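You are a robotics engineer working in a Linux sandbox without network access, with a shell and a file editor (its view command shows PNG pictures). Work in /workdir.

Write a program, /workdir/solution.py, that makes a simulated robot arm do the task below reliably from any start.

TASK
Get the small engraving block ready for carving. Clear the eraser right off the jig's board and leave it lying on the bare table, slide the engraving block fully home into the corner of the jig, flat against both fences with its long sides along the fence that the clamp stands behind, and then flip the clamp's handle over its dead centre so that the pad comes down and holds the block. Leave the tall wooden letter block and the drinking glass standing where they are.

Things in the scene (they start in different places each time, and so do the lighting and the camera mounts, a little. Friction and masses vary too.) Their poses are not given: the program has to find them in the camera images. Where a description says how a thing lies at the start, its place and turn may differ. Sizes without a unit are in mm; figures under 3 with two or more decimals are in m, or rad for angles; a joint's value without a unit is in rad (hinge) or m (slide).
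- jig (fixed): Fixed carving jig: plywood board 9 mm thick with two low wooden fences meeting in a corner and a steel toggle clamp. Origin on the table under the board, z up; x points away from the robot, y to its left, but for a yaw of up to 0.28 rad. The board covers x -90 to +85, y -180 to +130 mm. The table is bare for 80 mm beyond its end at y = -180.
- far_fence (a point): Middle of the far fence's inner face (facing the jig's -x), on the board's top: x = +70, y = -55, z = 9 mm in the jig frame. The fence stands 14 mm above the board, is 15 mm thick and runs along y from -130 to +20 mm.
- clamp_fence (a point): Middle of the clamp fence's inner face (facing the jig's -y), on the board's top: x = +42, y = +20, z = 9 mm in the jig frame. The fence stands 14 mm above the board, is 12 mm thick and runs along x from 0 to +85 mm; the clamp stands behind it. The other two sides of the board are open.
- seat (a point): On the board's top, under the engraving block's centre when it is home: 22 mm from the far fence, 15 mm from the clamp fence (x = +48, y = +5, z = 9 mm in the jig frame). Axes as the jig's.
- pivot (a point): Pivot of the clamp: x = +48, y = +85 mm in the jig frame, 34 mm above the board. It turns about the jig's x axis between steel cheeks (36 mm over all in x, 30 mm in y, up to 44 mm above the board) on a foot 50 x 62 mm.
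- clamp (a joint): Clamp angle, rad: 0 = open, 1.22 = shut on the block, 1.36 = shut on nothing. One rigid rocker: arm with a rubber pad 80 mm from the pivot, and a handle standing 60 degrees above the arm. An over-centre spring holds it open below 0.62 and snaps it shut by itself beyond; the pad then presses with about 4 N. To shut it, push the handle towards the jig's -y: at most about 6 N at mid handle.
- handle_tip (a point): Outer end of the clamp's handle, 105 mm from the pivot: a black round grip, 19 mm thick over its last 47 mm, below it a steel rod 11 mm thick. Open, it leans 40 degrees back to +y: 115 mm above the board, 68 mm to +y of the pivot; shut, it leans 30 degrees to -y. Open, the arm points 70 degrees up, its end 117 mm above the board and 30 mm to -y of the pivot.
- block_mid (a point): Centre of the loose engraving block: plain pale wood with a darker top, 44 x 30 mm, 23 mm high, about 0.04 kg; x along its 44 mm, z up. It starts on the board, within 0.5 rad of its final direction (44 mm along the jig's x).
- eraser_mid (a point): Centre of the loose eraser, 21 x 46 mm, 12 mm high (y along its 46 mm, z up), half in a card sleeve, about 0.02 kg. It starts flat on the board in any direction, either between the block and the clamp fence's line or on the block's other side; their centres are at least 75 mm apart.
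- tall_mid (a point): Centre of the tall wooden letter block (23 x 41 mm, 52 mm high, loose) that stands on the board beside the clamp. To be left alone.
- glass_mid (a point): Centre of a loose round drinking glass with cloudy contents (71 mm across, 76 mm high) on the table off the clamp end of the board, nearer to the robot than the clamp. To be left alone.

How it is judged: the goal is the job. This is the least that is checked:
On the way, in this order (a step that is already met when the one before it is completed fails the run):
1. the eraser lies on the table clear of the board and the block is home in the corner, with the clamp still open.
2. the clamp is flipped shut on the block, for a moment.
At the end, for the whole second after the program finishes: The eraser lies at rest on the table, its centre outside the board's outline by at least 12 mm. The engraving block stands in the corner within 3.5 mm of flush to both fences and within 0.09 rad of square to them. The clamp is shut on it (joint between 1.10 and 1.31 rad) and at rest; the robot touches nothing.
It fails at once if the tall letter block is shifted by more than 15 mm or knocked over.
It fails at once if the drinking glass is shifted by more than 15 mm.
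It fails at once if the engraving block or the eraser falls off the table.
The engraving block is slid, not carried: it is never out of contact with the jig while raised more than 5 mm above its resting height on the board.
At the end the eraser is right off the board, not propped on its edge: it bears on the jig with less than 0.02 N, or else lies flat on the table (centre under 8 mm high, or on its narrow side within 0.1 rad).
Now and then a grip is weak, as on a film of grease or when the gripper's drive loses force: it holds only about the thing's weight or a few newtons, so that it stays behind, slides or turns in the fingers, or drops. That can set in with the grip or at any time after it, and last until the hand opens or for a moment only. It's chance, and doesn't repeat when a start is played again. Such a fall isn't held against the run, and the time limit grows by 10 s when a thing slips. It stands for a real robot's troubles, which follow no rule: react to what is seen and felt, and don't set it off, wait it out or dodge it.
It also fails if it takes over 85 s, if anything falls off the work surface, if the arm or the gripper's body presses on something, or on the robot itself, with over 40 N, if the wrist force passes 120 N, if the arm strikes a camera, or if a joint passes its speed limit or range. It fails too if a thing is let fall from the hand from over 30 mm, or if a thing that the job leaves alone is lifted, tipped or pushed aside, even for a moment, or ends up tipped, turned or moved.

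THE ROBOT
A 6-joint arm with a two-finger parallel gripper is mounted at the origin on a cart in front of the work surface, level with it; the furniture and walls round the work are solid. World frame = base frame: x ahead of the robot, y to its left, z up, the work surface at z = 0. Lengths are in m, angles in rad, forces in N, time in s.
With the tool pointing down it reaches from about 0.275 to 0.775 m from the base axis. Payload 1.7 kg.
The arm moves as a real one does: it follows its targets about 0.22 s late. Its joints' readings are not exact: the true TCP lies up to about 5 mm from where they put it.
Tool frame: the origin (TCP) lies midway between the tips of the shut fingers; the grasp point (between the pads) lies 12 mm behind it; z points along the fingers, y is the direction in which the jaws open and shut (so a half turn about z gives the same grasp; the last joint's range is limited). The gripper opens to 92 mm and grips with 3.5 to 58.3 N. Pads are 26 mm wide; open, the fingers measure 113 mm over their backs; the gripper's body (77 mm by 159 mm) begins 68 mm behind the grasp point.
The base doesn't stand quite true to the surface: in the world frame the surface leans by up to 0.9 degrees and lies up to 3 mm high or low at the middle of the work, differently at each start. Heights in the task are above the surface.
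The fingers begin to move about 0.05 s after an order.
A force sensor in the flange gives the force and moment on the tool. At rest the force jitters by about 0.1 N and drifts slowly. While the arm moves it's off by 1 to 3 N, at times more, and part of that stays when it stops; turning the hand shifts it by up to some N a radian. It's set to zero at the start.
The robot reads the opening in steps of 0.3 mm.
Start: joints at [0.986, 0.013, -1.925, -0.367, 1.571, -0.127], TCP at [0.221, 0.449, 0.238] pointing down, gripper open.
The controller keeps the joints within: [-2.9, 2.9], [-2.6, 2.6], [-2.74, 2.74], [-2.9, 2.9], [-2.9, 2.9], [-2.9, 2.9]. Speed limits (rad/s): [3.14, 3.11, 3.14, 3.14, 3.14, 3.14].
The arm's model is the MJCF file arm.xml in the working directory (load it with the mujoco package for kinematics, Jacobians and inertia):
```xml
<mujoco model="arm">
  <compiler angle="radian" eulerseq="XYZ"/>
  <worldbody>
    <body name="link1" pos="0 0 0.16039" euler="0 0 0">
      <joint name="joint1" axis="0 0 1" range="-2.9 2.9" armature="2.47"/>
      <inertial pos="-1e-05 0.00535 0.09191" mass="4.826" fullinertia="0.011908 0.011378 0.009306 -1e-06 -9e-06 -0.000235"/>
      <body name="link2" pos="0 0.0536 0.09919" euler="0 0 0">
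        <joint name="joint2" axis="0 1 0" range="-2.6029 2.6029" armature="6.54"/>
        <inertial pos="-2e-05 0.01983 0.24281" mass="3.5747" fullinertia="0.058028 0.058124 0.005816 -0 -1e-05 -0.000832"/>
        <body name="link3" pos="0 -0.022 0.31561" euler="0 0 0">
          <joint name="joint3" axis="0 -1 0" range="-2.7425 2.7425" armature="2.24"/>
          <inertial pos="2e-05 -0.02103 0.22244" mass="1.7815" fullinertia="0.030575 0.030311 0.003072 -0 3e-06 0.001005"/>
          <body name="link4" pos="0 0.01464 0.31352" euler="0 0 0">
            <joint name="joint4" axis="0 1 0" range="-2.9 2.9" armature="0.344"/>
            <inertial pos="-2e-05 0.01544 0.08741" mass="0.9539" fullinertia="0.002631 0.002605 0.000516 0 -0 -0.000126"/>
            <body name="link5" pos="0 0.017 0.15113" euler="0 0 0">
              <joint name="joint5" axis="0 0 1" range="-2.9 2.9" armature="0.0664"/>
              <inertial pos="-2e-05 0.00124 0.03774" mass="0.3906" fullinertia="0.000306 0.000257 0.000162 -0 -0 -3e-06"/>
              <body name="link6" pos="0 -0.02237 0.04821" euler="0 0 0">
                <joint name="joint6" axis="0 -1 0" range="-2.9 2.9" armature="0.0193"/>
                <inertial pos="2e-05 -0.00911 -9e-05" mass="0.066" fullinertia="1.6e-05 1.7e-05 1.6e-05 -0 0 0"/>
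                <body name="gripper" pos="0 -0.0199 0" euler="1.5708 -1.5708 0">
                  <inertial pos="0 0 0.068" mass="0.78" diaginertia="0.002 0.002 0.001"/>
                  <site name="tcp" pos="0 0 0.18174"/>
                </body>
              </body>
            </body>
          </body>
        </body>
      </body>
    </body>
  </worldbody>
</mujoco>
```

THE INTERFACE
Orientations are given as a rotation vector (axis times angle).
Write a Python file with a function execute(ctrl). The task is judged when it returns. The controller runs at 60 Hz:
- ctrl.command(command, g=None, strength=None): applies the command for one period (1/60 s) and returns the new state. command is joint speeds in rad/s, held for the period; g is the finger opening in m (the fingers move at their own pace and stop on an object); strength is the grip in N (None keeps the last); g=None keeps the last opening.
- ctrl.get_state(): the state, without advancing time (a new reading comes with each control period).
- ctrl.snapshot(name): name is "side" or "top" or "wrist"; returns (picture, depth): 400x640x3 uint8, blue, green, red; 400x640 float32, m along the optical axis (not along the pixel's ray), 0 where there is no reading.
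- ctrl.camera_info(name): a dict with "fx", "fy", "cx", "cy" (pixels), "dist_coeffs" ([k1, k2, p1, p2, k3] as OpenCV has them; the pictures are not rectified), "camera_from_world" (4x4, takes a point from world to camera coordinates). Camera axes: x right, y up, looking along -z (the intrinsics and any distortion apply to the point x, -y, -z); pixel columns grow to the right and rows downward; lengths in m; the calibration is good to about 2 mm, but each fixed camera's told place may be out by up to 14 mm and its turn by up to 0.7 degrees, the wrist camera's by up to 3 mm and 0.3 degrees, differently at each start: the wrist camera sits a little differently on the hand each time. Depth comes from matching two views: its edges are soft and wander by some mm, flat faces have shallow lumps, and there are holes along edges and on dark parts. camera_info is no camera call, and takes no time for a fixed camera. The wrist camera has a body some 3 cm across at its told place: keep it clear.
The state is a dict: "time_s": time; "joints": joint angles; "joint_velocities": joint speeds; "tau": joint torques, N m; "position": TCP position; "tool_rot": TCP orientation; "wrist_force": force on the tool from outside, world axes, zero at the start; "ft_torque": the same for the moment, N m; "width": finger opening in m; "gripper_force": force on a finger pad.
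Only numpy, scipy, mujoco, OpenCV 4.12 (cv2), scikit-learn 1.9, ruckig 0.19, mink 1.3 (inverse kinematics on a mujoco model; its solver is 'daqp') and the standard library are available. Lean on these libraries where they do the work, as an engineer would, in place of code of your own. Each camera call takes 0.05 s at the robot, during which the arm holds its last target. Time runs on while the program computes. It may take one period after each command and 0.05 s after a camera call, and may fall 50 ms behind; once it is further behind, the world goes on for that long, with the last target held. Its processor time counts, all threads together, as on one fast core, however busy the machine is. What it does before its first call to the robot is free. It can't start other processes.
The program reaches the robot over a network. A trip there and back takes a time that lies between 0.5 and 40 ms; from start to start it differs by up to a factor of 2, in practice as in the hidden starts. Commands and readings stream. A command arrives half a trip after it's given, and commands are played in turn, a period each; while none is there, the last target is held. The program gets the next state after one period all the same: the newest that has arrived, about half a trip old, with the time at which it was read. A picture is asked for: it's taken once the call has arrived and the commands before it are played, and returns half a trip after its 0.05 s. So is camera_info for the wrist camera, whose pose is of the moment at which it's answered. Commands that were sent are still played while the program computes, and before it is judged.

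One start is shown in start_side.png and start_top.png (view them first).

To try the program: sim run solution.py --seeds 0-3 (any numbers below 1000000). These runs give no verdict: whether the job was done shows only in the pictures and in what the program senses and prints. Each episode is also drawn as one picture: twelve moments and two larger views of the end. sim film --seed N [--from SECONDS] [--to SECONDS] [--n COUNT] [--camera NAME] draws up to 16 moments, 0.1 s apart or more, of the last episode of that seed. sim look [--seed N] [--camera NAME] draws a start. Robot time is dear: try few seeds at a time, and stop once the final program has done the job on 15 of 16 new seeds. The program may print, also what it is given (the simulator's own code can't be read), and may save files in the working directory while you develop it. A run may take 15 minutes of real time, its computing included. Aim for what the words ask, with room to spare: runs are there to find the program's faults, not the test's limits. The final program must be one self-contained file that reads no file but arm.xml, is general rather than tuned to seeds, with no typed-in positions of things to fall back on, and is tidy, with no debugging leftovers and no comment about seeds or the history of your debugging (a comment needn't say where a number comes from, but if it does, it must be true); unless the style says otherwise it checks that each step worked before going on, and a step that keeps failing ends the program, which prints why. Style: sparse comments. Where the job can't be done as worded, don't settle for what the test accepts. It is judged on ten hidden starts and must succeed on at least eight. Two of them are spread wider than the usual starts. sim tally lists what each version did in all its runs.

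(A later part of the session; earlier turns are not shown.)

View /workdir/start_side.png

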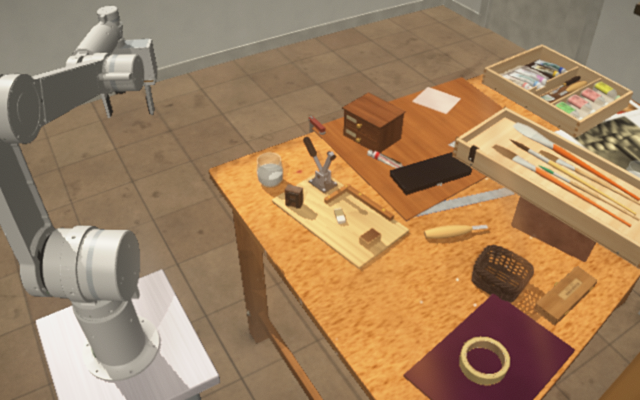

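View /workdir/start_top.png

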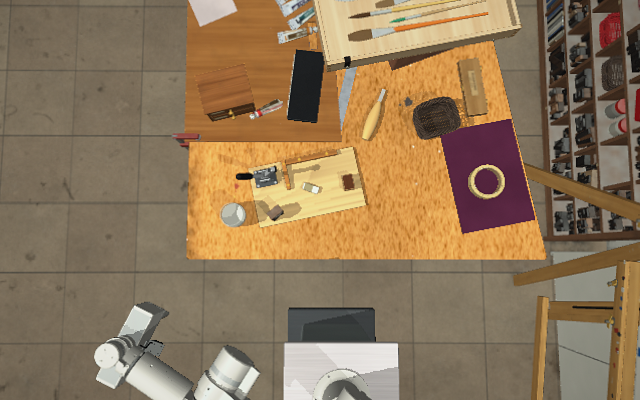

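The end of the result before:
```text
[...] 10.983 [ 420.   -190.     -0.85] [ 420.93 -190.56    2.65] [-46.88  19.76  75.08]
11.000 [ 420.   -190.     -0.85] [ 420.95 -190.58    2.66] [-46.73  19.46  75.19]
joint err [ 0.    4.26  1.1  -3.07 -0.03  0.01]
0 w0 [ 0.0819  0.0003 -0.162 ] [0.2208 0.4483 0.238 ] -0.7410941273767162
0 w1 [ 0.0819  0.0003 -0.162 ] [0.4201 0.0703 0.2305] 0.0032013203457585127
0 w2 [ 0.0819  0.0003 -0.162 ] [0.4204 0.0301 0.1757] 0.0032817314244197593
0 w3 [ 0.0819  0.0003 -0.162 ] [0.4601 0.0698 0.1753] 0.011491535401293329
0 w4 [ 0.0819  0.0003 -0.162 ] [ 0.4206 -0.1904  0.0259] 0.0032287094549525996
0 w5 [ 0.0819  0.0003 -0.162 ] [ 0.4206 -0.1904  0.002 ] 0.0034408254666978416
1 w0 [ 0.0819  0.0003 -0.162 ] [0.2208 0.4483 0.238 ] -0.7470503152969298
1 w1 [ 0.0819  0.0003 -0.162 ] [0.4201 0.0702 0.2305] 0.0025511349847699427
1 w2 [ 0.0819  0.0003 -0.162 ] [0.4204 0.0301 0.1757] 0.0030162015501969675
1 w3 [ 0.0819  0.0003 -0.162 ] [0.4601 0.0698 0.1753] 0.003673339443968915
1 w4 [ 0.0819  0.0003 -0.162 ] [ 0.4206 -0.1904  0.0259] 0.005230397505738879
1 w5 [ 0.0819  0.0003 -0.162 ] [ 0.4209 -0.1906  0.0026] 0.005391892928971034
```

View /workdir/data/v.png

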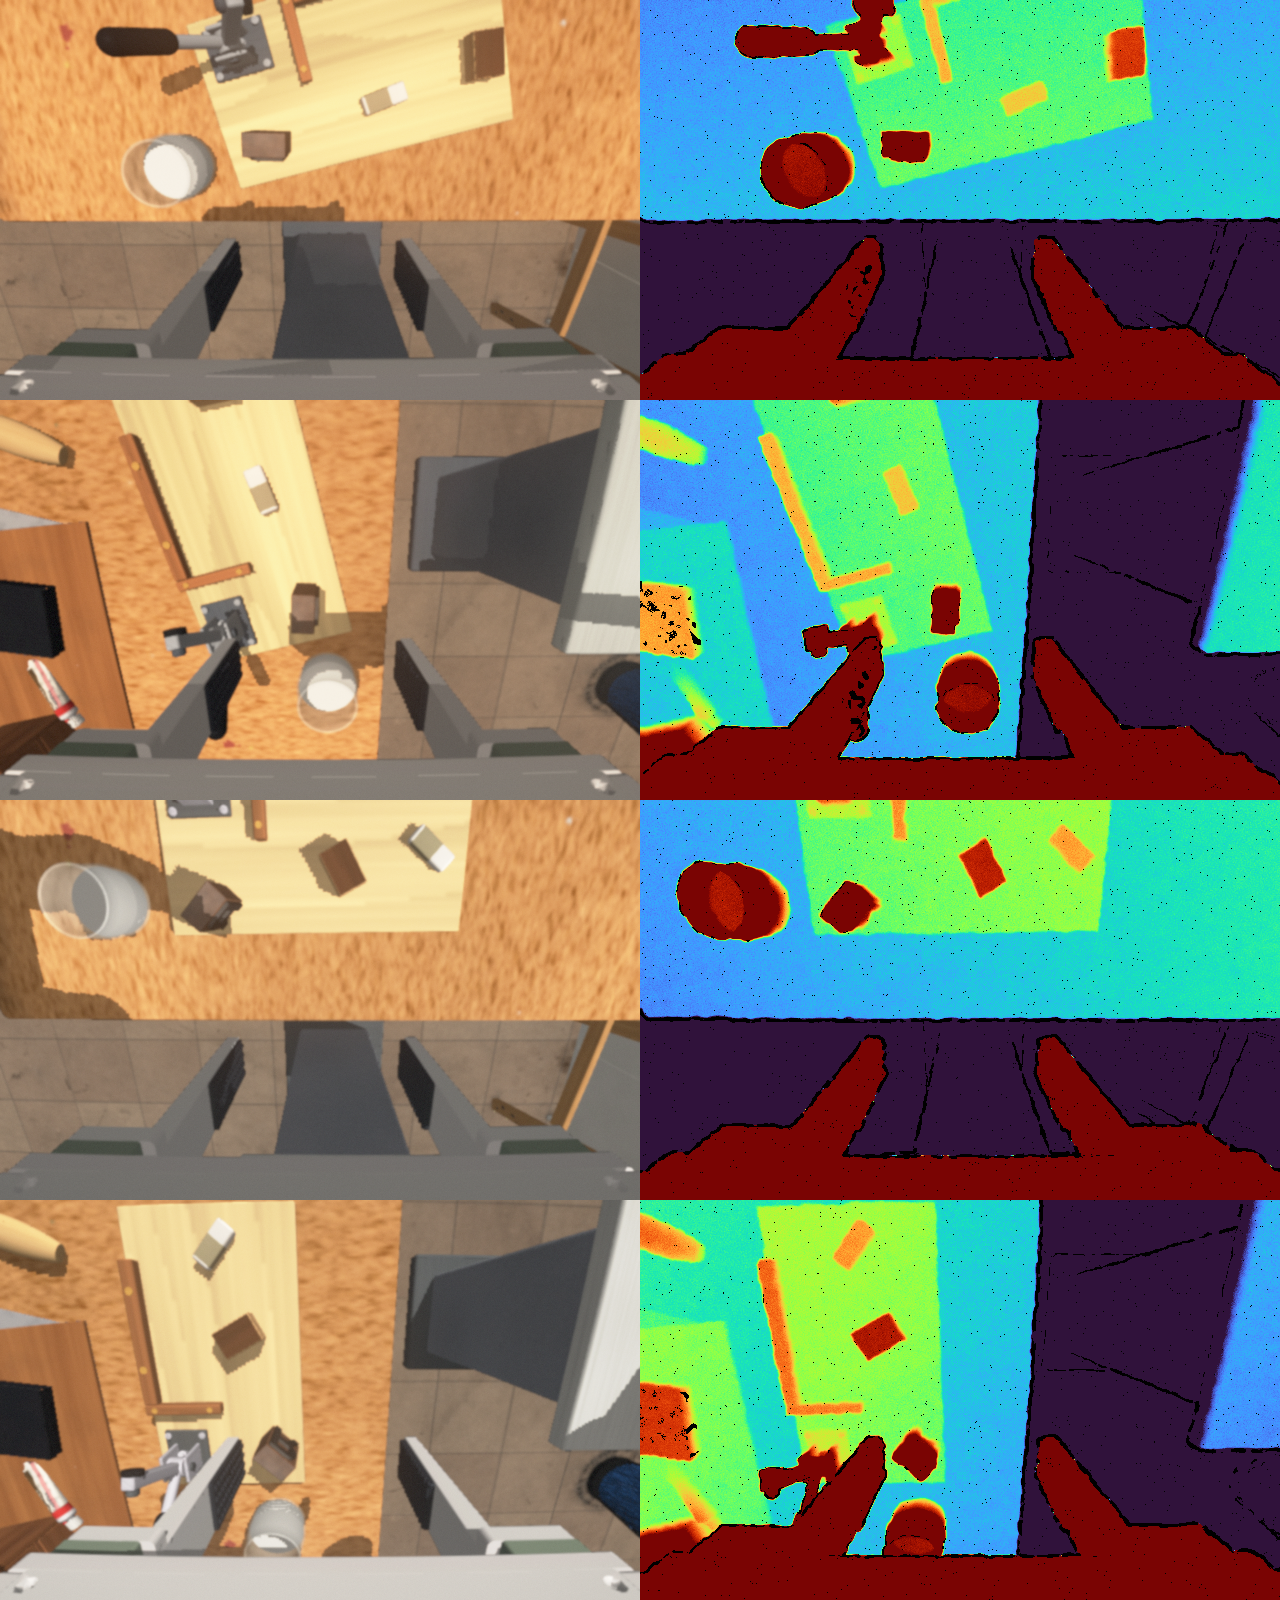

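```bash
cd /workdir; cat > dev/probe2.py <<'E'
import pickle, os, time
def execute(ctrl):
    out=(ctrl.snapshot('top'),ctrl.camera_info('top'))
    pickle.dump(out,open('/workdir/data/top_%d_%d.pkl'%(os.getpid(),int(out[0][0].sum())),'wb'))
E
sim run dev/probe2.py --seeds 2,6,11,14,17,22,23,13 | tail -4; ls data
cat > solution.py <<'E'
"""Clear the eraser off the carving jig, slide the engraving block home and shut the clamp.

Lengths are in m. Everything is planned in the jig's frame, which is refitted at every look.
"""
import cv2
import mink
import mujoco
import numpy as np
from ruckig import InputParameter, Ruckig, Trajectory
from scipy.optimize import least_squares
from scipy.spatial.transform import Rotation, Slerp
from scipy.special import expit

DT = 1 / 60
REACH = (0.275, 0.775)

# Rectangles are (centre x, centre y, half size x, half size y).
BOARD = (-0.0025, -0.025, 0.0875, 0.155)
FAR_FENCE = (0.0775, -0.055, 0.0075, 0.075)
CLAMP_FENCE = (0.0425, 0.026, 0.0425, 0.006)
CLAMP_FOOT = (0.048, 0.085, 0.025, 0.031)
CLAMP_SPACE = (0.048, 0.100, 0.012, 0.058)
WORK_AREA = (-0.0025, -0.125, 0.1175, 0.145)
BOARD_TOP, FENCE_HEIGHT, CLAMP_TOP = 0.009, 0.014, 0.135
SEAT = np.array([0.048, 0.005])
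PIVOT = np.array([0.048, 0.085, 0.043])
HANDLE_LENGTH, HANDLE_RADIUS, HANDLE_LEAN = 0.105, 0.0095, np.radians(40)
BLOCK_HALF, BLOCK_HEIGHT = np.array([0.022, 0.015]), 0.023
ERASER_LENGTH, ERASER_WIDTH, ERASER_HEIGHT = 0.046, 0.021, 0.012
DROP_Y = -0.220

OPEN = 0.092
FINGER_HALF_WIDTH, FINGER_THICKNESS = 0.013, 0.0105
BODY_HALF, BODY_START = (0.0385, 0.0795), 0.080
HAND_YAW = -np.pi / 2  # jaws along the jig's x, camera on the side away from the clamp
TRAVEL_Z = 0.070
FAST, NEAR, PUSH, CREEP = 0.40, 0.08, 0.06, 0.004


class Failure(Exception):
    pass


# ---------------------------------------------------------------- geometry

def transform(position, rotation):
    matrix = np.eye(4)
    matrix[:3, :3], matrix[:3, 3] = rotation.as_matrix(), position
    return matrix


def planar(x, y, yaw):
    return transform([x, y, 0], Rotation.from_euler("z", yaw))


def hand(x, y, z, yaw=HAND_YAW, lean=0.0):
    """Tool pose pointing down, its top leaning towards the camera's side."""
    return transform([x, y, z], Rotation.from_euler("ZYX", [yaw, lean, np.pi]))


def local(frame, points):
    return (points - frame[:3, 3]) @ frame[:3, :3]


def wrap(angle, period=2 * np.pi):
    return (angle + period / 2) % period - period / 2


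def outside(points, rect):
    """Signed distance from a rectangle, negative inside."""
    return np.maximum(np.abs(points[..., 0] - rect[0]) - rect[2],
                      np.abs(points[..., 1] - rect[1]) - rect[3])


def outside_block(points, block):
    return outside(local(planar(*block), points), (0, 0, *BLOCK_HALF))


def relief(points, soft, block=None):
    """Height of board, fences and block at the points, with edges softened like the depth's."""
    fences = np.minimum(outside(points, FAR_FENCE), outside(points, CLAMP_FENCE))
    on_top = FENCE_HEIGHT * expit(-fences / soft)
    if block is not None:
        on_top = np.maximum(on_top, BLOCK_HEIGHT * expit(-outside_block(points, block) / soft))
    return BOARD_TOP * expit(-outside(points, BOARD) / soft) + on_top


# ---------------------------------------------------------------- perception

def capture(ctrl, name):
    """Picture, world point of each pixel, and which pixels have a usable point."""
    picture, depth = ctrl.snapshot(name)
    info = ctrl.camera_info(name)
    matrix = np.array([[info["fx"], 0, info["cx"]], [0, info["fy"], info["cy"]], [0, 0, 1]])
    pixels = np.dstack(np.meshgrid(np.arange(depth.shape[1]), np.arange(depth.shape[0])))
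    rays = cv2.undistortPoints(pixels.reshape(-1, 1, 2).astype(np.float32), matrix,
                               np.asarray(info["dist_coeffs"], float)).reshape(pixels.shape)
    points = np.dstack([rays[..., 0] * depth, -rays[..., 1] * depth, -depth])
    valid = depth > 0
    if name == "wrist":
        own_hand = (valid & (depth < 0.185)).astype(np.uint8)
        valid &= cv2.dilate(own_hand, np.ones((9, 9), np.uint8)) == 0
    return picture, local(np.asarray(info["camera_from_world"]), points), valid


def search_jig(picture, points, valid):
    """Rough jig frame: the best match of its relief and pale colour within the arm's reach."""
    cell, margin = 0.004, 0.19
    corner = np.array([REACH[0], -REACH[1]]) - margin
    shape = np.ceil((REACH[1] + margin - corner) / cell).astype(int)
    index = np.floor((points[..., :2] - corner) / cell).astype(int)
    level = valid & (points[..., 2] > -0.03) & ((index >= 0) & (index < shape)).all(-1)
    flat = np.ravel_multi_index(index[level].T, shape)

    def raster(values):
        def total(weights):
            image = np.bincount(flat, weights, shape.prod()).reshape(shape).astype(np.float32)
            return cv2.GaussianBlur(image, (0, 0), 0.8)
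        return ((total(values) + 1e-3 * np.median(values)) / (total(None) + 1e-3)).astype(np.float32)

    height = raster(np.minimum(points[level][:, 2], 0.04))
    blue, _, red = picture[level].astype(float).T
    paleness = raster(np.minimum(blue / (red + 10), 0.7))
    axis = np.arange(-margin, margin + cell / 2, cell)
    grid = np.dstack([*np.meshgrid(axis, axis, indexing="ij"), np.zeros((len(axis),) * 2)])
    best = (-np.inf, None)
    for yaw in np.arange(-0.42, 0.43, 0.06):
        p = local(planar(0, 0, yaw), grid) + [*BOARD[:2], 0]
        clamp = np.minimum(outside(p, CLAMP_FOOT), outside(p, CLAMP_SPACE)) < 0
        board = (outside(p, BOARD) < 0) & ~clamp
        mask = (outside(p, BOARD) < 0.025).astype(np.float32)
        score = sum(np.nan_to_num(cv2.matchTemplate(image, model.astype(np.float32),
                                                    cv2.TM_CCOEFF_NORMED, mask=mask), posinf=0, neginf=0)
                    for image, model in ((height, np.where(clamp, 0.03, relief(p, 0.002))),
                                         (paleness, board | clamp)))
        if score.max() > best[0]:
            centre = corner + margin + cell * (np.array(np.unravel_index(score.argmax(), score.shape)) + 0.5)
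            best = (score.max(), planar(*centre, yaw) @ planar(-BOARD[0], -BOARD[1], 0))
    print("score", best[0])
    return best[1]
E
cat > dev/t_top.py <<'E'
import sys,glob,pickle,time; sys.path.insert(0,'.')
from solution import *
class C:
    def __init__(s,d): s.d=d
    def snapshot(s,n): return s.d[0]
    def camera_info(s,n): return s.d[1]
def proj(P,ci):
    T=ci['camera_from_world'];p=P@T[:3,:3].T+T[:3,3];p=p*[1,-1,-1]
    K=np.array([[ci['fx'],0,ci['cx']],[0,ci['fy'],ci['cy']],[0,0,1]])
    return cv2.projectPoints(p,np.zeros(3),np.zeros(3),K,ci['dist_coeffs'])[0].reshape(-1,2)
def draw(im,J,rect,z,ci,col,s=1):
    c=np.array([[rect[0]+a*rect[2],rect[1]+b*rect[3],z] for a,b in((1,1),(1,-1),(-1,-1),(-1,1))])
    cv2.polylines(im,[np.round(((proj(c@J[:3,:3].T+J[:3,3],ci)+.5)*s-.5)*16).astype(np.int32)],True,col,1,cv2.LINE_AA,4)
if __name__=='__main__':
  ds=[pickle.load(open(f,'rb')) for f in sorted(glob.glob('data/top_*'))]+[pickle.load(open(f,'rb'))['top'] for f in sorted(glob.glob('data/p1_*'))]
  ims=[]
  for d in ds:
    t=time.process_time();J=search_jig(*capture(C(d),'top'));print(J[:2,3],np.arctan2(J[1,0],J[0,0]),time.process_time()-t)
    im=d[0][0].copy();draw(im,J,BOARD,.009,d[1],(255,0,0));ims.append(im[90:290,170:470])
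  while len(ims)%5: ims.append(ims[0]*0)
  cv2.imwrite('data/v.png',np.vstack([np.hstack(ims[i:i+5]) for i in range(0,len(ims),5)]))
E
python dev/t_top.py
```

View /workdir/data/v.png

```bash
cd /workdir; sim film --seed 1 --from 5.5 --to 9 --n 4 --camera side
```

```text
  peaks (forces smoothed over 0.04 s; joint_speed as a share of its limit): {'wrist_N': 0.04, 'joint_speed': 0.0}
seed 13: ran (1.35 s)
  peaks (forces smoothed over 0.04 s; joint_speed as a share of its limit): {'wrist_N': 0.01, 'joint_speed': 0.0}
8 run
p0.pkl
p1_00.pkl
p1_01.pkl
top_1435_96601295.pkl
top_1437_86214842.pkl
top_1439_94492674.pkl
top_1441_98452053.pkl
top_1470_84738413.pkl
top_1473_93586294.pkl
top_1476_85488872.pkl
top_1479_97015085.pkl
v.png
v2.png
score 1.5013064
[ 0.58137091 -0.07731081] -0.23999999999999996 1.6902020899999999
score 1.5457673
[ 0.56247483 -0.02847906] -0.11999999999999998 1.278230147
score 1.5368643
[ 0.54277635 -0.02985539] -0.30000000000000004 1.3248226919999997
score 1.5766001
[ 0.53898387 -0.07195633] 0.17999999999999997 1.3187531740000003
score 1.4612474
[0.50647483 0.11552094] -0.11999999999999998 1.2347252819999994
score 1.5142939
[ 0.5659964  -0.02789508] 0.060000000000000005 1.3139460340000007
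score 1.5475304
[0.53737091 0.09868919] -0.23999999999999996 1.4644229200000005
score 1.5730767
[0.58393535 0.11914852] -0.17999999999999997 1.6103111460000008
score 1.4894637
[0.53348578 0.03587771] 0.23999999999999994 1.7818939389999997
score 1.5145948
[0.5715 0.052 ] 0.0 1.6881372030000001
```

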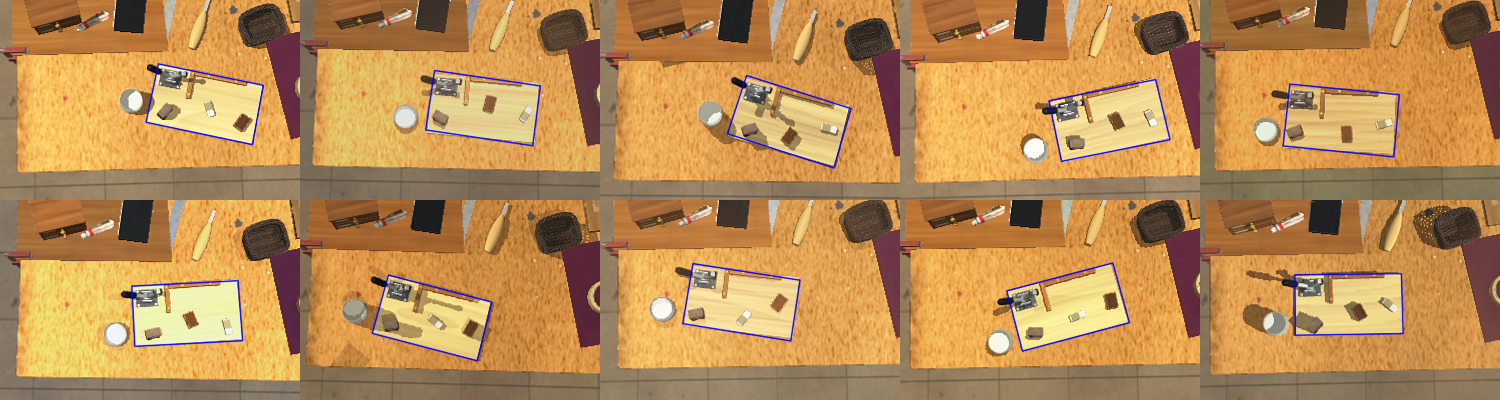

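```text
picture: /workdir/pics/part_0_1.png
```

View /workdir/pics/part_0_1.png

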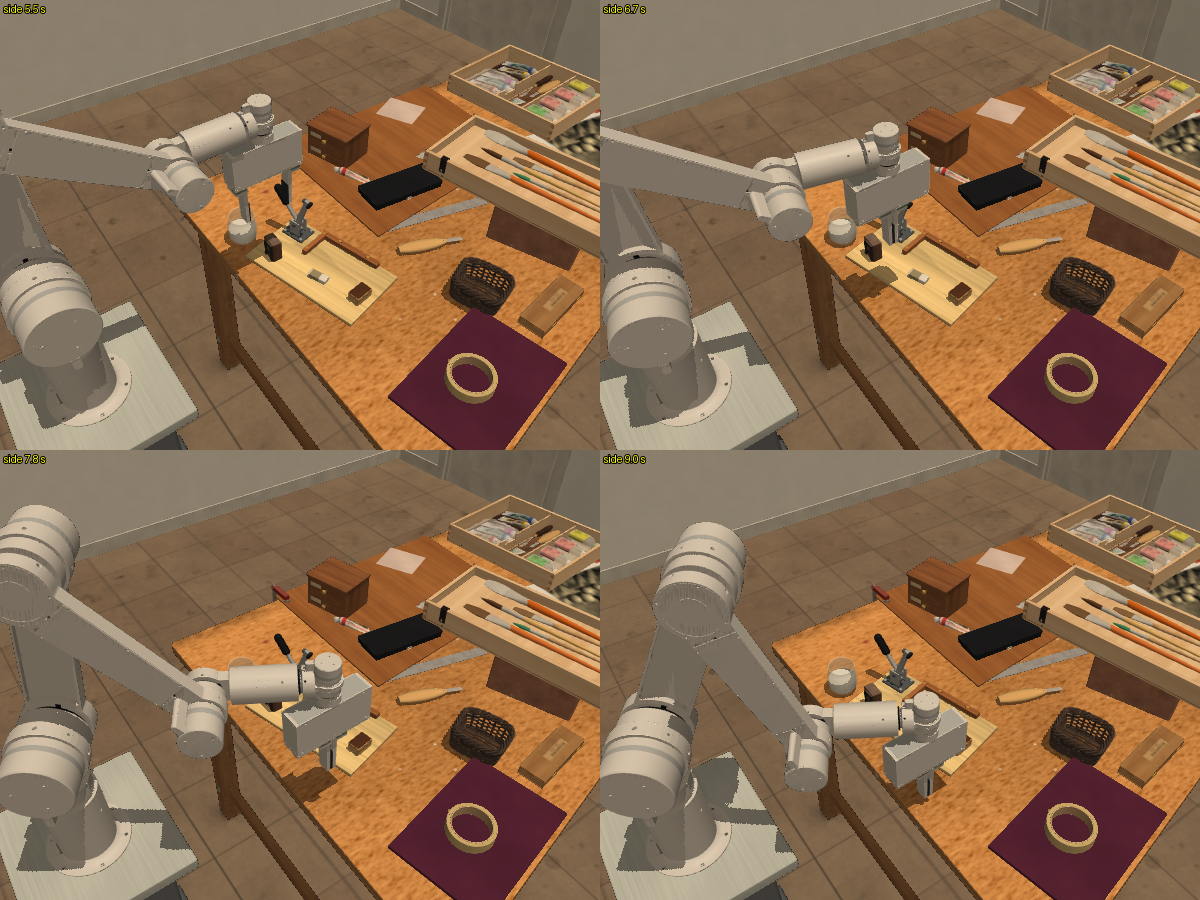

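```bash
cd /workdir; python - <<'E'
s=open('solution.py').read()
s=s.replace('cell, margin = 0.004, 0.19','cell, margin = 0.006, 0.192').replace('depth < 0.185','depth < 0.19')
s=s.replace('''    print("score", best[0])
    return best[1]
''','''    if best[0] < 0.8:
        raise Failure("the top camera does not show the jig")
    return best[1]


def fit_jig(jig, points, softness):
    """Refine the jig frame, tilt and height included, on the wrist camera's points."""
    def shift(v):
        return transform(v[:3], Rotation.from_rotvec(v[3:]))

    def residual(v, p, soft):
        p = local(shift(v), p)
        return p[:, 2] - relief(p, soft)

    for soft in softness:
        p = local(jig, points)
        p = p[(outside(p, BOARD) < 0.008 + 5 * soft) & (np.abs(p[:, 2] - 0.01) < 0.024)
              & (outside(p, CLAMP_FOOT) > 0.005)]
        if len(p) < 3000:
            raise Failure("the wrist camera does not show the jig")
        fit = least_squares(residual, np.zeros(6), args=(p[::len(p) // 3000], soft), loss="cauchy",
                            f_scale=0.0015 + soft / 2, x_scale=[0.01] * 3 + [0.1] * 3, max_nfev=10)
        jig = jig @ shift(fit.x)
    return jig, np.mean(np.abs(fit.fun) < 0.003)


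def blobs(mask):
    """Pixel masks of the sizeable connected regions."""
    mask = cv2.morphologyEx(mask.astype(np.uint8), cv2.MORPH_CLOSE, np.ones((2, 2), np.uint8)) if False else mask.astype(np.uint8)
    count, labels, stats, _ = cv2.connectedComponentsWithStats(mask)
    return [labels == i for i in range(1, count) if stats[i, cv2.CC_STAT_AREA] > 60]


def outline(points):
    """Centre, direction of the long side, length and width of the points' bounding rectangle."""
    centre, (a, b), degrees = cv2.minAreaRect(points[:, :2].astype(np.float32))
    return np.array(centre), wrap(np.radians(degrees + 90 * (b > a)), np.pi), max(a, b), min(a, b)


class View:
    """One wrist picture, in the frame of the jig as fitted to it."""

    def __init__(self, ctrl, jig, softness):
        self.picture, world, self.valid = capture(ctrl, "wrist")
        self.jig, agreement = fit_jig(jig, world[self.valid], softness)
        if agreement < 0.6:
            raise Failure("the wrist camera's picture does not fit the jig")
        self.points = local(self.jig, world)
        self.height = self.points[..., 2]
        self.work_area = self.valid & (outside(self.points, WORK_AREA) < 0)
        self.block = self.find_block()

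    def regions(self, mask):
        """Points of each solid patch of the mask, without specks and thin seams."""
        filled = cv2.medianBlur(mask.astype(np.uint8), 3)
        solid = cv2.morphologyEx(filled, cv2.MORPH_OPEN, np.ones((4, 4), np.uint8), anchor=(-1, -1))
        count, labels, stats, _ = cv2.connectedComponentsWithStats(solid)
        return [self.points[mask & (labels == i)] for i in range(1, count)
                if stats[i, cv2.CC_STAT_AREA] > 60]

    def find_block(self):
        """(x, y, yaw) of the engraving block, or None."""
        top = (self.valid & (outside(self.points, BOARD) < 0.02) & (self.points[..., 1] < 0.035)
               & (np.abs(self.height - BOARD_TOP - BLOCK_HEIGHT) < 0.003))
        best = (0.02, None)
        for region in self.regions(top):
            centre, yaw, length, width = outline(region)
            misfit = np.abs(np.array([length, width]) - 2 * BLOCK_HALF).sum()
            if misfit < best[0]:
                best = (misfit, [*centre, yaw])
        if best[1] is None:
            return None
        p = self.points[self.valid & (self.height < BOARD_TOP + BLOCK_HEIGHT + 0.003)]
        p = p[outside_block(p, best[1]) < 0.008]
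        return least_squares(lambda v: p[:, 2] - relief(p, 0.0007, v), best[1], loss="cauchy",
                             f_scale=0.004, x_scale=[0.01, 0.01, 0.4], max_nfev=15).x

    def find_eraser(self):
        """Points of the eraser's upper face, or None."""
        raised = self.work_area & (self.height < 0.06)
        p = self.points[raised]
        under = np.where(outside(p, BOARD) < 0.002, BOARD_TOP, 0.0)
        fences = np.minimum(outside(p, FAR_FENCE), outside(p, CLAMP_FENCE))
        under[fences < 0.004] = BOARD_TOP + FENCE_HEIGHT
        if self.block is not None:
            under[outside_block(p, self.block) < 0.004] = BOARD_TOP + BLOCK_HEIGHT
        raised[raised] = p[:, 2] > under + 0.007
        best = (0.025, None)
        for region in self.regions(raised):
            _, _, length, width = outline(region)
            misfit = abs(length - ERASER_LENGTH) + abs(width - ERASER_WIDTH)
            if misfit < best[0]:
                best = (misfit, region)
        return best[1]

    def obstacles(self):
        """Points of everything seen, plus the space that the open clamp takes up."""
        solid = cv2.erode(self.valid.astype(np.uint8), np.ones((2, 2), np.uint8)) > 0
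        cx, cy, hx, hy = CLAMP_SPACE
        clamp = np.mgrid[cx - hx:cx + hx:7j, cy - hy:cy + hy:25j, CLAMP_TOP:CLAMP_TOP:1j]
        return np.vstack([self.points[solid & (self.height > -0.01)], clamp.reshape(3, -1).T])

    def clamp_angle(self):
        """The clamp's joint angle from the upper side of its grip, or None."""
        p = self.points[self.valid] - PIVOT
        radius, lean = np.hypot(p[:, 1], p[:, 2]), np.arctan2(p[:, 1], p[:, 2])
        grip = (np.abs(p[:, 0]) < 0.006) & (radius > 0.065) & (radius < 0.095) & (np.abs(lean) < 0.9)
        if grip.sum() < 20:
            return None
        across = np.sqrt(HANDLE_RADIUS ** 2 - p[grip, 0] ** 2)
        return HANDLE_LEAN - np.median(lean[grip] - np.arcsin(across / radius[grip]))


def plan_grasp(view, eraser):
    """Fingertip position, hand yaw and opening of the roomiest grasp from above."""
    centre, direction, length, width = outline(eraser)
    top = np.median(eraser[:, 2])
    points = view.obstacles()
    points = points[np.linalg.norm(points[:, :2] - centre, axis=1) < 0.12]
    own = outside(local(planar(*centre, direction), points), (0, 0, length / 2, width / 2)) < 0.003
    points = points[~own]
    best = (-np.inf, None)
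    for turn, size, merit in ((0, width, 0.004), (np.pi / 2, length, 0.0)):
        yaw = wrap(direction + turn + 0.9, np.pi) - 0.9
        for slide in (0, -0.008, 0.008) if turn == 0 else (0,):
            spot = centre + slide * np.array([np.cos(yaw), np.sin(yaw)])
            p = local(planar(*spot, yaw), points)
            for slack in (0.018, 0.012):
                opening = size + 2 * slack
                half = (FINGER_HALF_WIDTH, opening / 2 + FINGER_THICKNESS)
                swept = outside(p, (0, 0, *half)) < 0.005
                if swept.sum() < 20:
                    continue
                floor = np.sort(p[swept, 2])[-20]
                z = max(floor, top - 0.014)
                in_way = p[p[:, 2] > z + BODY_START - 0.01]
                room = outside(in_way, (0, 0, *BODY_HALF)).min(initial=0.015)
                if room < 0.006 or top - z < 0.005:
                    continue
                score = min(top - z, 0.009) * 3 + room + merit + slack / 10 - abs(slide) / 5
                if score > best[0]:
                    best = (score, (np.array([*spot, z]), yaw, opening))
    if best[1] is None:
        raise Failure("there is no room to grasp the eraser")
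    return best[1]


def choose_drop(view):
    """A bare spot on the table beyond the board's end, away from where the block is pushed."""
    points = view.points[view.valid]
    for x in np.arange(-0.05, 0.06, 0.02):
        around = points[np.hypot(points[:, 0] - x, points[:, 1] - DROP_Y) < 0.035, 2]
        if len(around) > 300 and np.mean(np.abs(around) > 0.005) < 0.02:
            return np.array([x, DROP_Y])
    raise Failure("there is no bare spot on the table for the eraser")


def seat_gaps(block):
    """Distance of the block's farthest corner along each fence from that fence."""
    return SEAT - block[:2] + abs(np.sin(block[2])) * BLOCK_HALF[::-1]


def is_home(block, tolerance):
    return block is not None and seat_gaps(block).max() < tolerance and abs(block[2]) < 0.05


# ---------------------------------------------------------------- motion

class Arm:
    """Streams Cartesian paths, given in the frame `self.frame`, as joint speeds."""

    def __init__(self, ctrl, model):
        self.ctrl = ctrl
        self.state = ctrl.get_state()
        self.config = mink.Configuration(model, np.array(self.state["joints"]))
        self.task = mink.FrameTask("tcp", "site", position_cost=1.0, orientation_cost=1.0)
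        self.limits = [mink.ConfigurationLimit(model),
                       mink.VelocityLimit(model, {f"joint{i}": 2.6 for i in range(1, 7)})]
        self.target = self.config.get_transform_frame_to_world("tcp", "site").as_matrix()
        self.frame = np.eye(4)
        self.opening, self.strength = OPEN, 15.0

    @property
    def pose(self):
        return np.linalg.solve(self.frame, self.target)

    @property
    def position(self):
        return local(self.frame, np.asarray(self.state["position"]))

    @property
    def force(self):
        return np.asarray(self.state["wrist_force"]) @ self.frame[:3, :3]

    def step(self, pose):
        self.target = self.frame @ pose
        self.task.set_target(mink.SE3.from_matrix(self.target))
        speed = mink.solve_ik(self.config, [self.task], DT, "daqp", damping=1e-9, limits=self.limits)
        self.config.integrate_inplace(speed, DT)
        self.state = self.ctrl.command(speed, g=self.opening, strength=self.strength)

    def wait(self, seconds):
        for _ in range(round(seconds / DT)):
            self.step(self.pose)

    def settle(self, tolerance=0.0012):
        for _ in range(60):
            self.step(self.pose)
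            if (np.linalg.norm(self.position - self.pose[:3, 3]) < tolerance
                    and np.abs(self.state["joint_velocities"]).max() < 20 * tolerance):
                return

    def follow(self, poses, speed, stop=None):
        """Move through the poses; False if `stop` ended the move early."""
        poses = np.array([self.pose, *poses])
        rotations = Rotation.from_matrix(poses[:, :3, :3])
        turns = (rotations[:-1].inv() * rotations[1:]).magnitude()
        lengths = np.linalg.norm(np.diff(poses[:, :3, 3], axis=0), axis=1)
        knots = np.r_[0, np.cumsum(np.maximum(lengths, turns * speed / 1.8) + 1e-9)]
        slerp = Slerp(knots, rotations)
        request, profile = InputParameter(1), Trajectory(1)
        request.target_position = [knots[-1]]
        request.max_velocity, request.max_acceleration, request.max_jerk = [speed], [1.2], [10.0]
        Ruckig(1).calculate(request, profile)
        for t in np.arange(DT, profile.duration + DT, DT):
            s = np.clip(profile.at_time(min(t, profile.duration))[0][0], 0, knots[-1])
            self.step(transform([np.interp(s, knots, poses[:, i, 3]) for i in range(3)], slerp(s)))
            if stop is not None and stop():
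                return False
        return True

    def shifted(self, offset):
        pose = self.pose
        pose[:3, 3] += offset
        return pose

    def rise(self, z):
        if self.pose[2, 3] < z:
            self.follow([self.shifted([0, 0, z - self.pose[2, 3]])], FAST)

    def guarded(self, poses, speed, limit, direction=None):
        """Move until the force changes by `limit`; returns where that happened, or None."""
        rest = self.force

        def pressed():
            change = self.force - rest
            return (np.linalg.norm(change) if direction is None else -change @ direction) > limit

        if self.follow(poses, speed, pressed):
            for _ in range(16):
                self.step(self.pose)
                if pressed():
                    break
            else:
                return None
        # The target is ahead of the lagging arm: take it back at once, before the force builds up.
        contact = self.position
        lead = self.pose[:3, 3] - contact
        if direction is not None:
            lead = (lead @ direction + 0.001) * direction
        steps = 2 + int(np.linalg.norm(lead) / 0.003)
        for _ in range(steps):
            self.step(self.shifted(-lead / steps))
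        return contact

    def feel(self, direction, distance):
        """Creep along a direction; returns where something firm was met, or None."""
        direction = np.asarray(direction, float)
        return self.guarded([self.shifted(direction * distance)], CREEP, 3.5, direction)


# ---------------------------------------------------------------- the job

class Job:
    def __init__(self, ctrl, model):
        self.ctrl = ctrl
        self.arm = Arm(ctrl, model)
        self.jig = search_jig(*capture(ctrl, "top"))
        self.height_error = None  # of the camera's jig frame, found by touch
        self.arm.frame = self.jig
        self.view = None

    def set_frame(self):
        self.arm.frame = self.jig @ transform([0, 0, self.height_error or 0.0], Rotation.identity())

    def look(self, x, y, z):
        arm = self.arm
        arm.rise(TRAVEL_Z)
        arm.opening = OPEN
        arm.follow([hand(x, y, z)], FAST)
        arm.settle()
        softness = (0.006, 0.002, 0.0007) if self.view is None else (0.0007,)
        self.view = View(self.ctrl, self.jig, softness)
        self.jig = self.view.jig
        self.set_frame()
        print("look", round(arm.state["time_s"], 1), self.jig[:3, 3].round(4), self.view.block)
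        return self.view

    def overview(self):
        return self.look(0.0, -0.08, 0.20)

    def descend(self, pose, opening):
        """Come down on a pose from straight above; False if something was in the way."""
        arm = self.arm
        arm.opening = opening
        above = pose.copy()
        above[2, 3] = max(TRAVEL_Z, pose[2, 3] + 0.03)
        arm.follow([above], FAST)
        above[2, 3] = pose[2, 3] + 0.028
        arm.follow([above], FAST / 2)
        arm.settle(0.002)
        return arm.guarded([pose], NEAR / 2, 7.0) is None

    def clear_eraser(self):
        for attempt in range(5):
            view = self.overview()
            eraser = view.find_eraser()
            if eraser is None:
                problem = "the eraser is not to be seen"
            elif outside(eraser, BOARD).min() > 0.005 and np.median(eraser[:, 2]) < ERASER_WIDTH + 0.003:
                return
            elif attempt < 4:
                problem = self.move_eraser(*plan_grasp(view, eraser), choose_drop(view))
            else:
                break
            print("eraser:", problem)
        raise Failure(f"could not clear the eraser: {problem or 'it is still on the jig'}")

    def move_eraser(self, grasp, yaw, opening, drop):
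        """One pick and place; returns what went wrong, if anything."""
        arm = self.arm
        x, y, floor = grasp
        if not self.descend(hand(x, y, floor + 0.005, yaw), opening):
            return "the fingers were blocked on the way down"
        if self.height_error is None:
            contact = arm.feel([0, 0, -1], 0.011)
            if contact is None:
                return "the fingers did not find the board"
            self.height_error = contact[2] - BOARD_TOP
            self.set_frame()
            print("height error", self.height_error, floor)
            floor = BOARD_TOP
        arm.follow([hand(x, y, floor + 0.002, yaw)], NEAR)
        arm.settle()
        arm.opening = 0.0
        arm.wait(0.6)

        def lost():
            return arm.state["width"] < ERASER_HEIGHT - 0.004

        print("grip", arm.state["width"], arm.state["gripper_force"])
        carry_z = max(BOARD_TOP + BLOCK_HEIGHT, floor) + 0.018
        held = (not lost() and arm.follow([hand(x, y, carry_z, yaw)], FAST / 2, lost)
                and arm.follow([hand(*drop, carry_z, yaw)], FAST / 2, lost)
                and arm.follow([hand(*drop, 0.018, yaw)], NEAR, lost))
        if held:
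            arm.settle(0.002)
            if arm.guarded([hand(*drop, 0.006, yaw)], NEAR / 3, 4.0) is None:
                print("put", arm.feel([0, 0, -1], 0.005))
            arm.opening = arm.state["width"] + 0.016
            arm.wait(0.4)
        return None if held else "it slipped from the fingers"

    def seat_block(self):
        view = self.view
        for attempt in range(7):
            if view.block is None:
                view = self.overview()
                continue
            if is_home(view.block, 0.0015) or attempt == 6:
                break
            gap_x, gap_y = seat_gaps(view.block)
            self.push(view.block, 0 if gap_x > 0.012 or gap_y < 0.0015 else 1)
            y = np.clip(self.arm.pose[1, 3] - 0.01, -0.15, -0.04)
            view = self.look(0.04, y, 0.10)
        if not is_home(view.block, 0.0025):
            raise Failure("could not slide the block home" if view.block is not None
                          else "the engraving block is not to be seen")

    def push(self, block, axis):
        """Slide the block along the jig's x (axis 0) or y (axis 1), turning it square on the way.

        Along x the flat back of a finger pushes, along y the edges of both fingers.
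        """
        arm = self.arm
        x, y, yaw = block
        forward = np.eye(3)[axis]
        lean = 0.17
        in_corner = axis == 1 or y > SEAT[1] - 0.01
        if axis == 0:
            opening = 0.0
            offset = np.array([-BLOCK_HALF[0] - FINGER_THICKNESS, -0.005 * in_corner])
        else:
            opening = 0.010
            offset = np.array([-0.004, -BLOCK_HALF[1] - FINGER_HALF_WIDTH])

        def behind(centre, heading, back=0.0):
            tip = planar(*centre, heading) @ [*(offset - back * forward[:2]), 0, 1]
            return hand(*tip[:2], BOARD_TOP + 0.007, HAND_YAW + heading, lean)

        # Turning along an arc keeps the block flat against the fingers.
        travel = max(SEAT[axis] - block[axis] - 0.005, 0.0)
        arc = min(travel, 0.07 * abs(yaw))
        centre = np.array([x, y])
        path = [behind(centre, yaw)]
        for heading in np.linspace(yaw, 0, 9)[1:]:
            centre = centre + arc / 8 * (planar(0, 0, heading + yaw / 16)[:2, axis])
            path.append(behind(centre, heading))
        centre[axis] = SEAT[axis] - 0.005
        if axis == 1:
            # Aiming a little into the far fence brings the block flat against it.
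            centre[0] = min(SEAT[0] + 0.003, centre[0] + 0.25 * (travel - arc))
        if travel > 0:
            path.append(behind(centre, 0.0))
        else:
            path = [behind(centre, 0.0)]

        if self.descend(behind((x, y), yaw, 0.010), opening):
            blocked = arm.guarded(path, PUSH, 10.0)
            if blocked is None and in_corner:
                contact = arm.feel(forward, 0.012)
                print("contact", axis, contact, SEAT + offset)
            else:
                print("blocked", blocked)
            arm.follow([arm.shifted(-0.006 * forward)], NEAR)
        else:
            print("descent blocked")

    def shut_clamp(self):
        arm = self.arm
        reach = HANDLE_LENGTH - HANDLE_RADIUS

        def behind_grip(lean, back=0.0, up=0.0):
            x, y, z = PIVOT + reach * np.array([0, np.sin(lean), np.cos(lean)])
            return hand(x, y + HANDLE_RADIUS + FINGER_HALF_WIDTH + back, z - 0.02 + up)

        clear_z = PIVOT[2] + HANDLE_LENGTH + 0.025
        for attempt in range(3):
            arm.opening = 0.006
            arm.rise(clear_z)
            start = behind_grip(HANDLE_LEAN, back=0.015)
            arm.follow([hand(*start[:2, 3], clear_z)], FAST)
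            arm.settle(0.004)
            if arm.guarded([start], 2 * NEAR, 10.0) is None:
                # Following the grip's arc keeps it from rubbing along the fingers.
                leans = np.linspace(HANDLE_LEAN, -0.12 - 0.08 * attempt, 12)
                print("flip", arm.guarded([behind_grip(lean) for lean in leans], PUSH, 15.0))
            arm.follow([arm.shifted([0, 0.01, 0.01])], NEAR)
            arm.rise(clear_z)
            view = self.look(PIVOT[0], 0.0, 0.19)
            angle = view.clamp_angle()
            print("clamp", angle, view.block is not None and seat_gaps(view.block))
            if angle is not None and angle > 0.62:
                break
        else:
            raise Failure("the clamp did not shut")
        if not 1.10 < angle < 1.31:
            raise Failure(f"the clamp stands at {angle:.2f} rad, so it is not shut on the block")
        if not is_home(view.block, 0.0035):
            raise Failure("the block is not seen at home under the clamp")


def execute(ctrl):
    cv2.setNumThreads(1)
    model = mujoco.MjModel.from_xml_path("arm.xml")
    try:
        job = Job(ctrl, model)
        job.clear_eraser()
        job.seat_block()
        job.shut_clamp()
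    except Failure as failure:
        print("Stopped:", failure)
    else:
        print("Done: eraser on the table, block home, clamp shut.")
''')
import re
s=re.sub(r'def blobs.*?\n\n\ndef outline','def outline',s,flags=re.S)
open('solution.py','w').write(s)
E
cat > dev/t_w.py <<'E'
import sys,glob,pickle,time; sys.path.insert(0,'.'); sys.path.insert(0,'dev')
from t_top import *
np.set_printoptions(precision=4,suppress=True)
cv2.setNumThreads(1)
ims=[]
for f in sorted(glob.glob('data/p1_*')):
    d=pickle.load(open(f,'rb'))
    t=time.process_time();J=search_jig(*capture(C(d['top']),'top'));print(time.process_time()-t)
    for k in ('w1','w3'):
        t=time.process_time()
        v=View(C(d[k]),J@planar(.012,-.012,.03),(0.006,0.002,0.0007));e=v.find_eraser()
        print(k,v.jig[:3,3],Rotation.from_matrix(v.jig[:3,:3]).as_rotvec(),v.block,e is not None and outline(e),v.clamp_angle(),time.process_time()-t)
        if e is not None: print(plan_grasp(v,e))
        im=cv2.resize(v.picture,None,fx=1.5,fy=1.5);ci=d[k][1]
        draw(im,v.jig,BOARD,.009,ci,(255,0,0),1.5)
        for r in (FAR_FENCE,CLAMP_FENCE):draw(im,v.jig,r,.023,ci,(255,0,0),1.5)
        if v.block is not None: draw(im,v.jig@planar(*v.block),(0,0,*BLOCK_HALF),.032,ci,(0,255,0),1.5)
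        if e is not None:
            c,a,l,w=outline(e);draw(im,v.jig@planar(*c,a),(0,0,l/2,w/2),.021,ci,(0,0,255),1.5)
        ims.append(im)
cv2.imwrite('data/v.png',np.vstack([np.hstack(ims[i:i+2]) for i in range(0,len(ims),2)]))
E
python dev/t_w.py
```

View /workdir/data/v.png

```text
1.279711496
w1 [0.5401 0.0193 0.0016] [-0.0013  0.0144  0.2519] [-0.0182 -0.1484 -0.1025] (array([-0.0351, -0.0463]), np.float64(-1.449478053996668), 0.046352971345186234, 0.01984250172972679) 1.0254823798087254 2.135997997
(array([-0.0351, -0.0463,  0.0107]), np.float64(-1.449478053996668), 0.05584250172972679)
w3 [0.5441 0.0192 0.002 ] [-0.0012  0.0109  0.2551] None (array([-0.0357, -0.0457]), np.float64(-1.4656051172608873), 0.04342954233288765, 0.02025674097239971) 1.150042143887643 1.3307620059999996
(array([-0.0357, -0.0457,  0.0111]), np.float64(-1.4656051172608873), 0.05625674097239971)
1.1170943389999994
w1 [0.5722 0.0636 0.004 ] [-0.0114 -0.0045  0.0135] [-0.028  -0.0534  0.4552] (array([-0.0094, -0.141 ]), np.float64(0.8804163555610858), 0.04378403350710869, 0.02170524187386036) None 1.0622063550000007
(array([-0.0094, -0.141 ,  0.0109]), np.float64(-2.2611762980287073), 0.057705241873860356)
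w3 [0.5736 0.0635 0.0047] [-0.0099 -0.0102  0.0153] [-0.0283 -0.0529  0.5059] (array([-0.0108, -0.1393]), np.float64(0.8759131498948434), 0.04602152109146118, 0.018173178657889366) 1.1744492221580511 1.3102552739999993
(array([-0.016 , -0.1454,  0.012 ]), np.float64(-2.2656795036949497), 0.05417317865788936)
```

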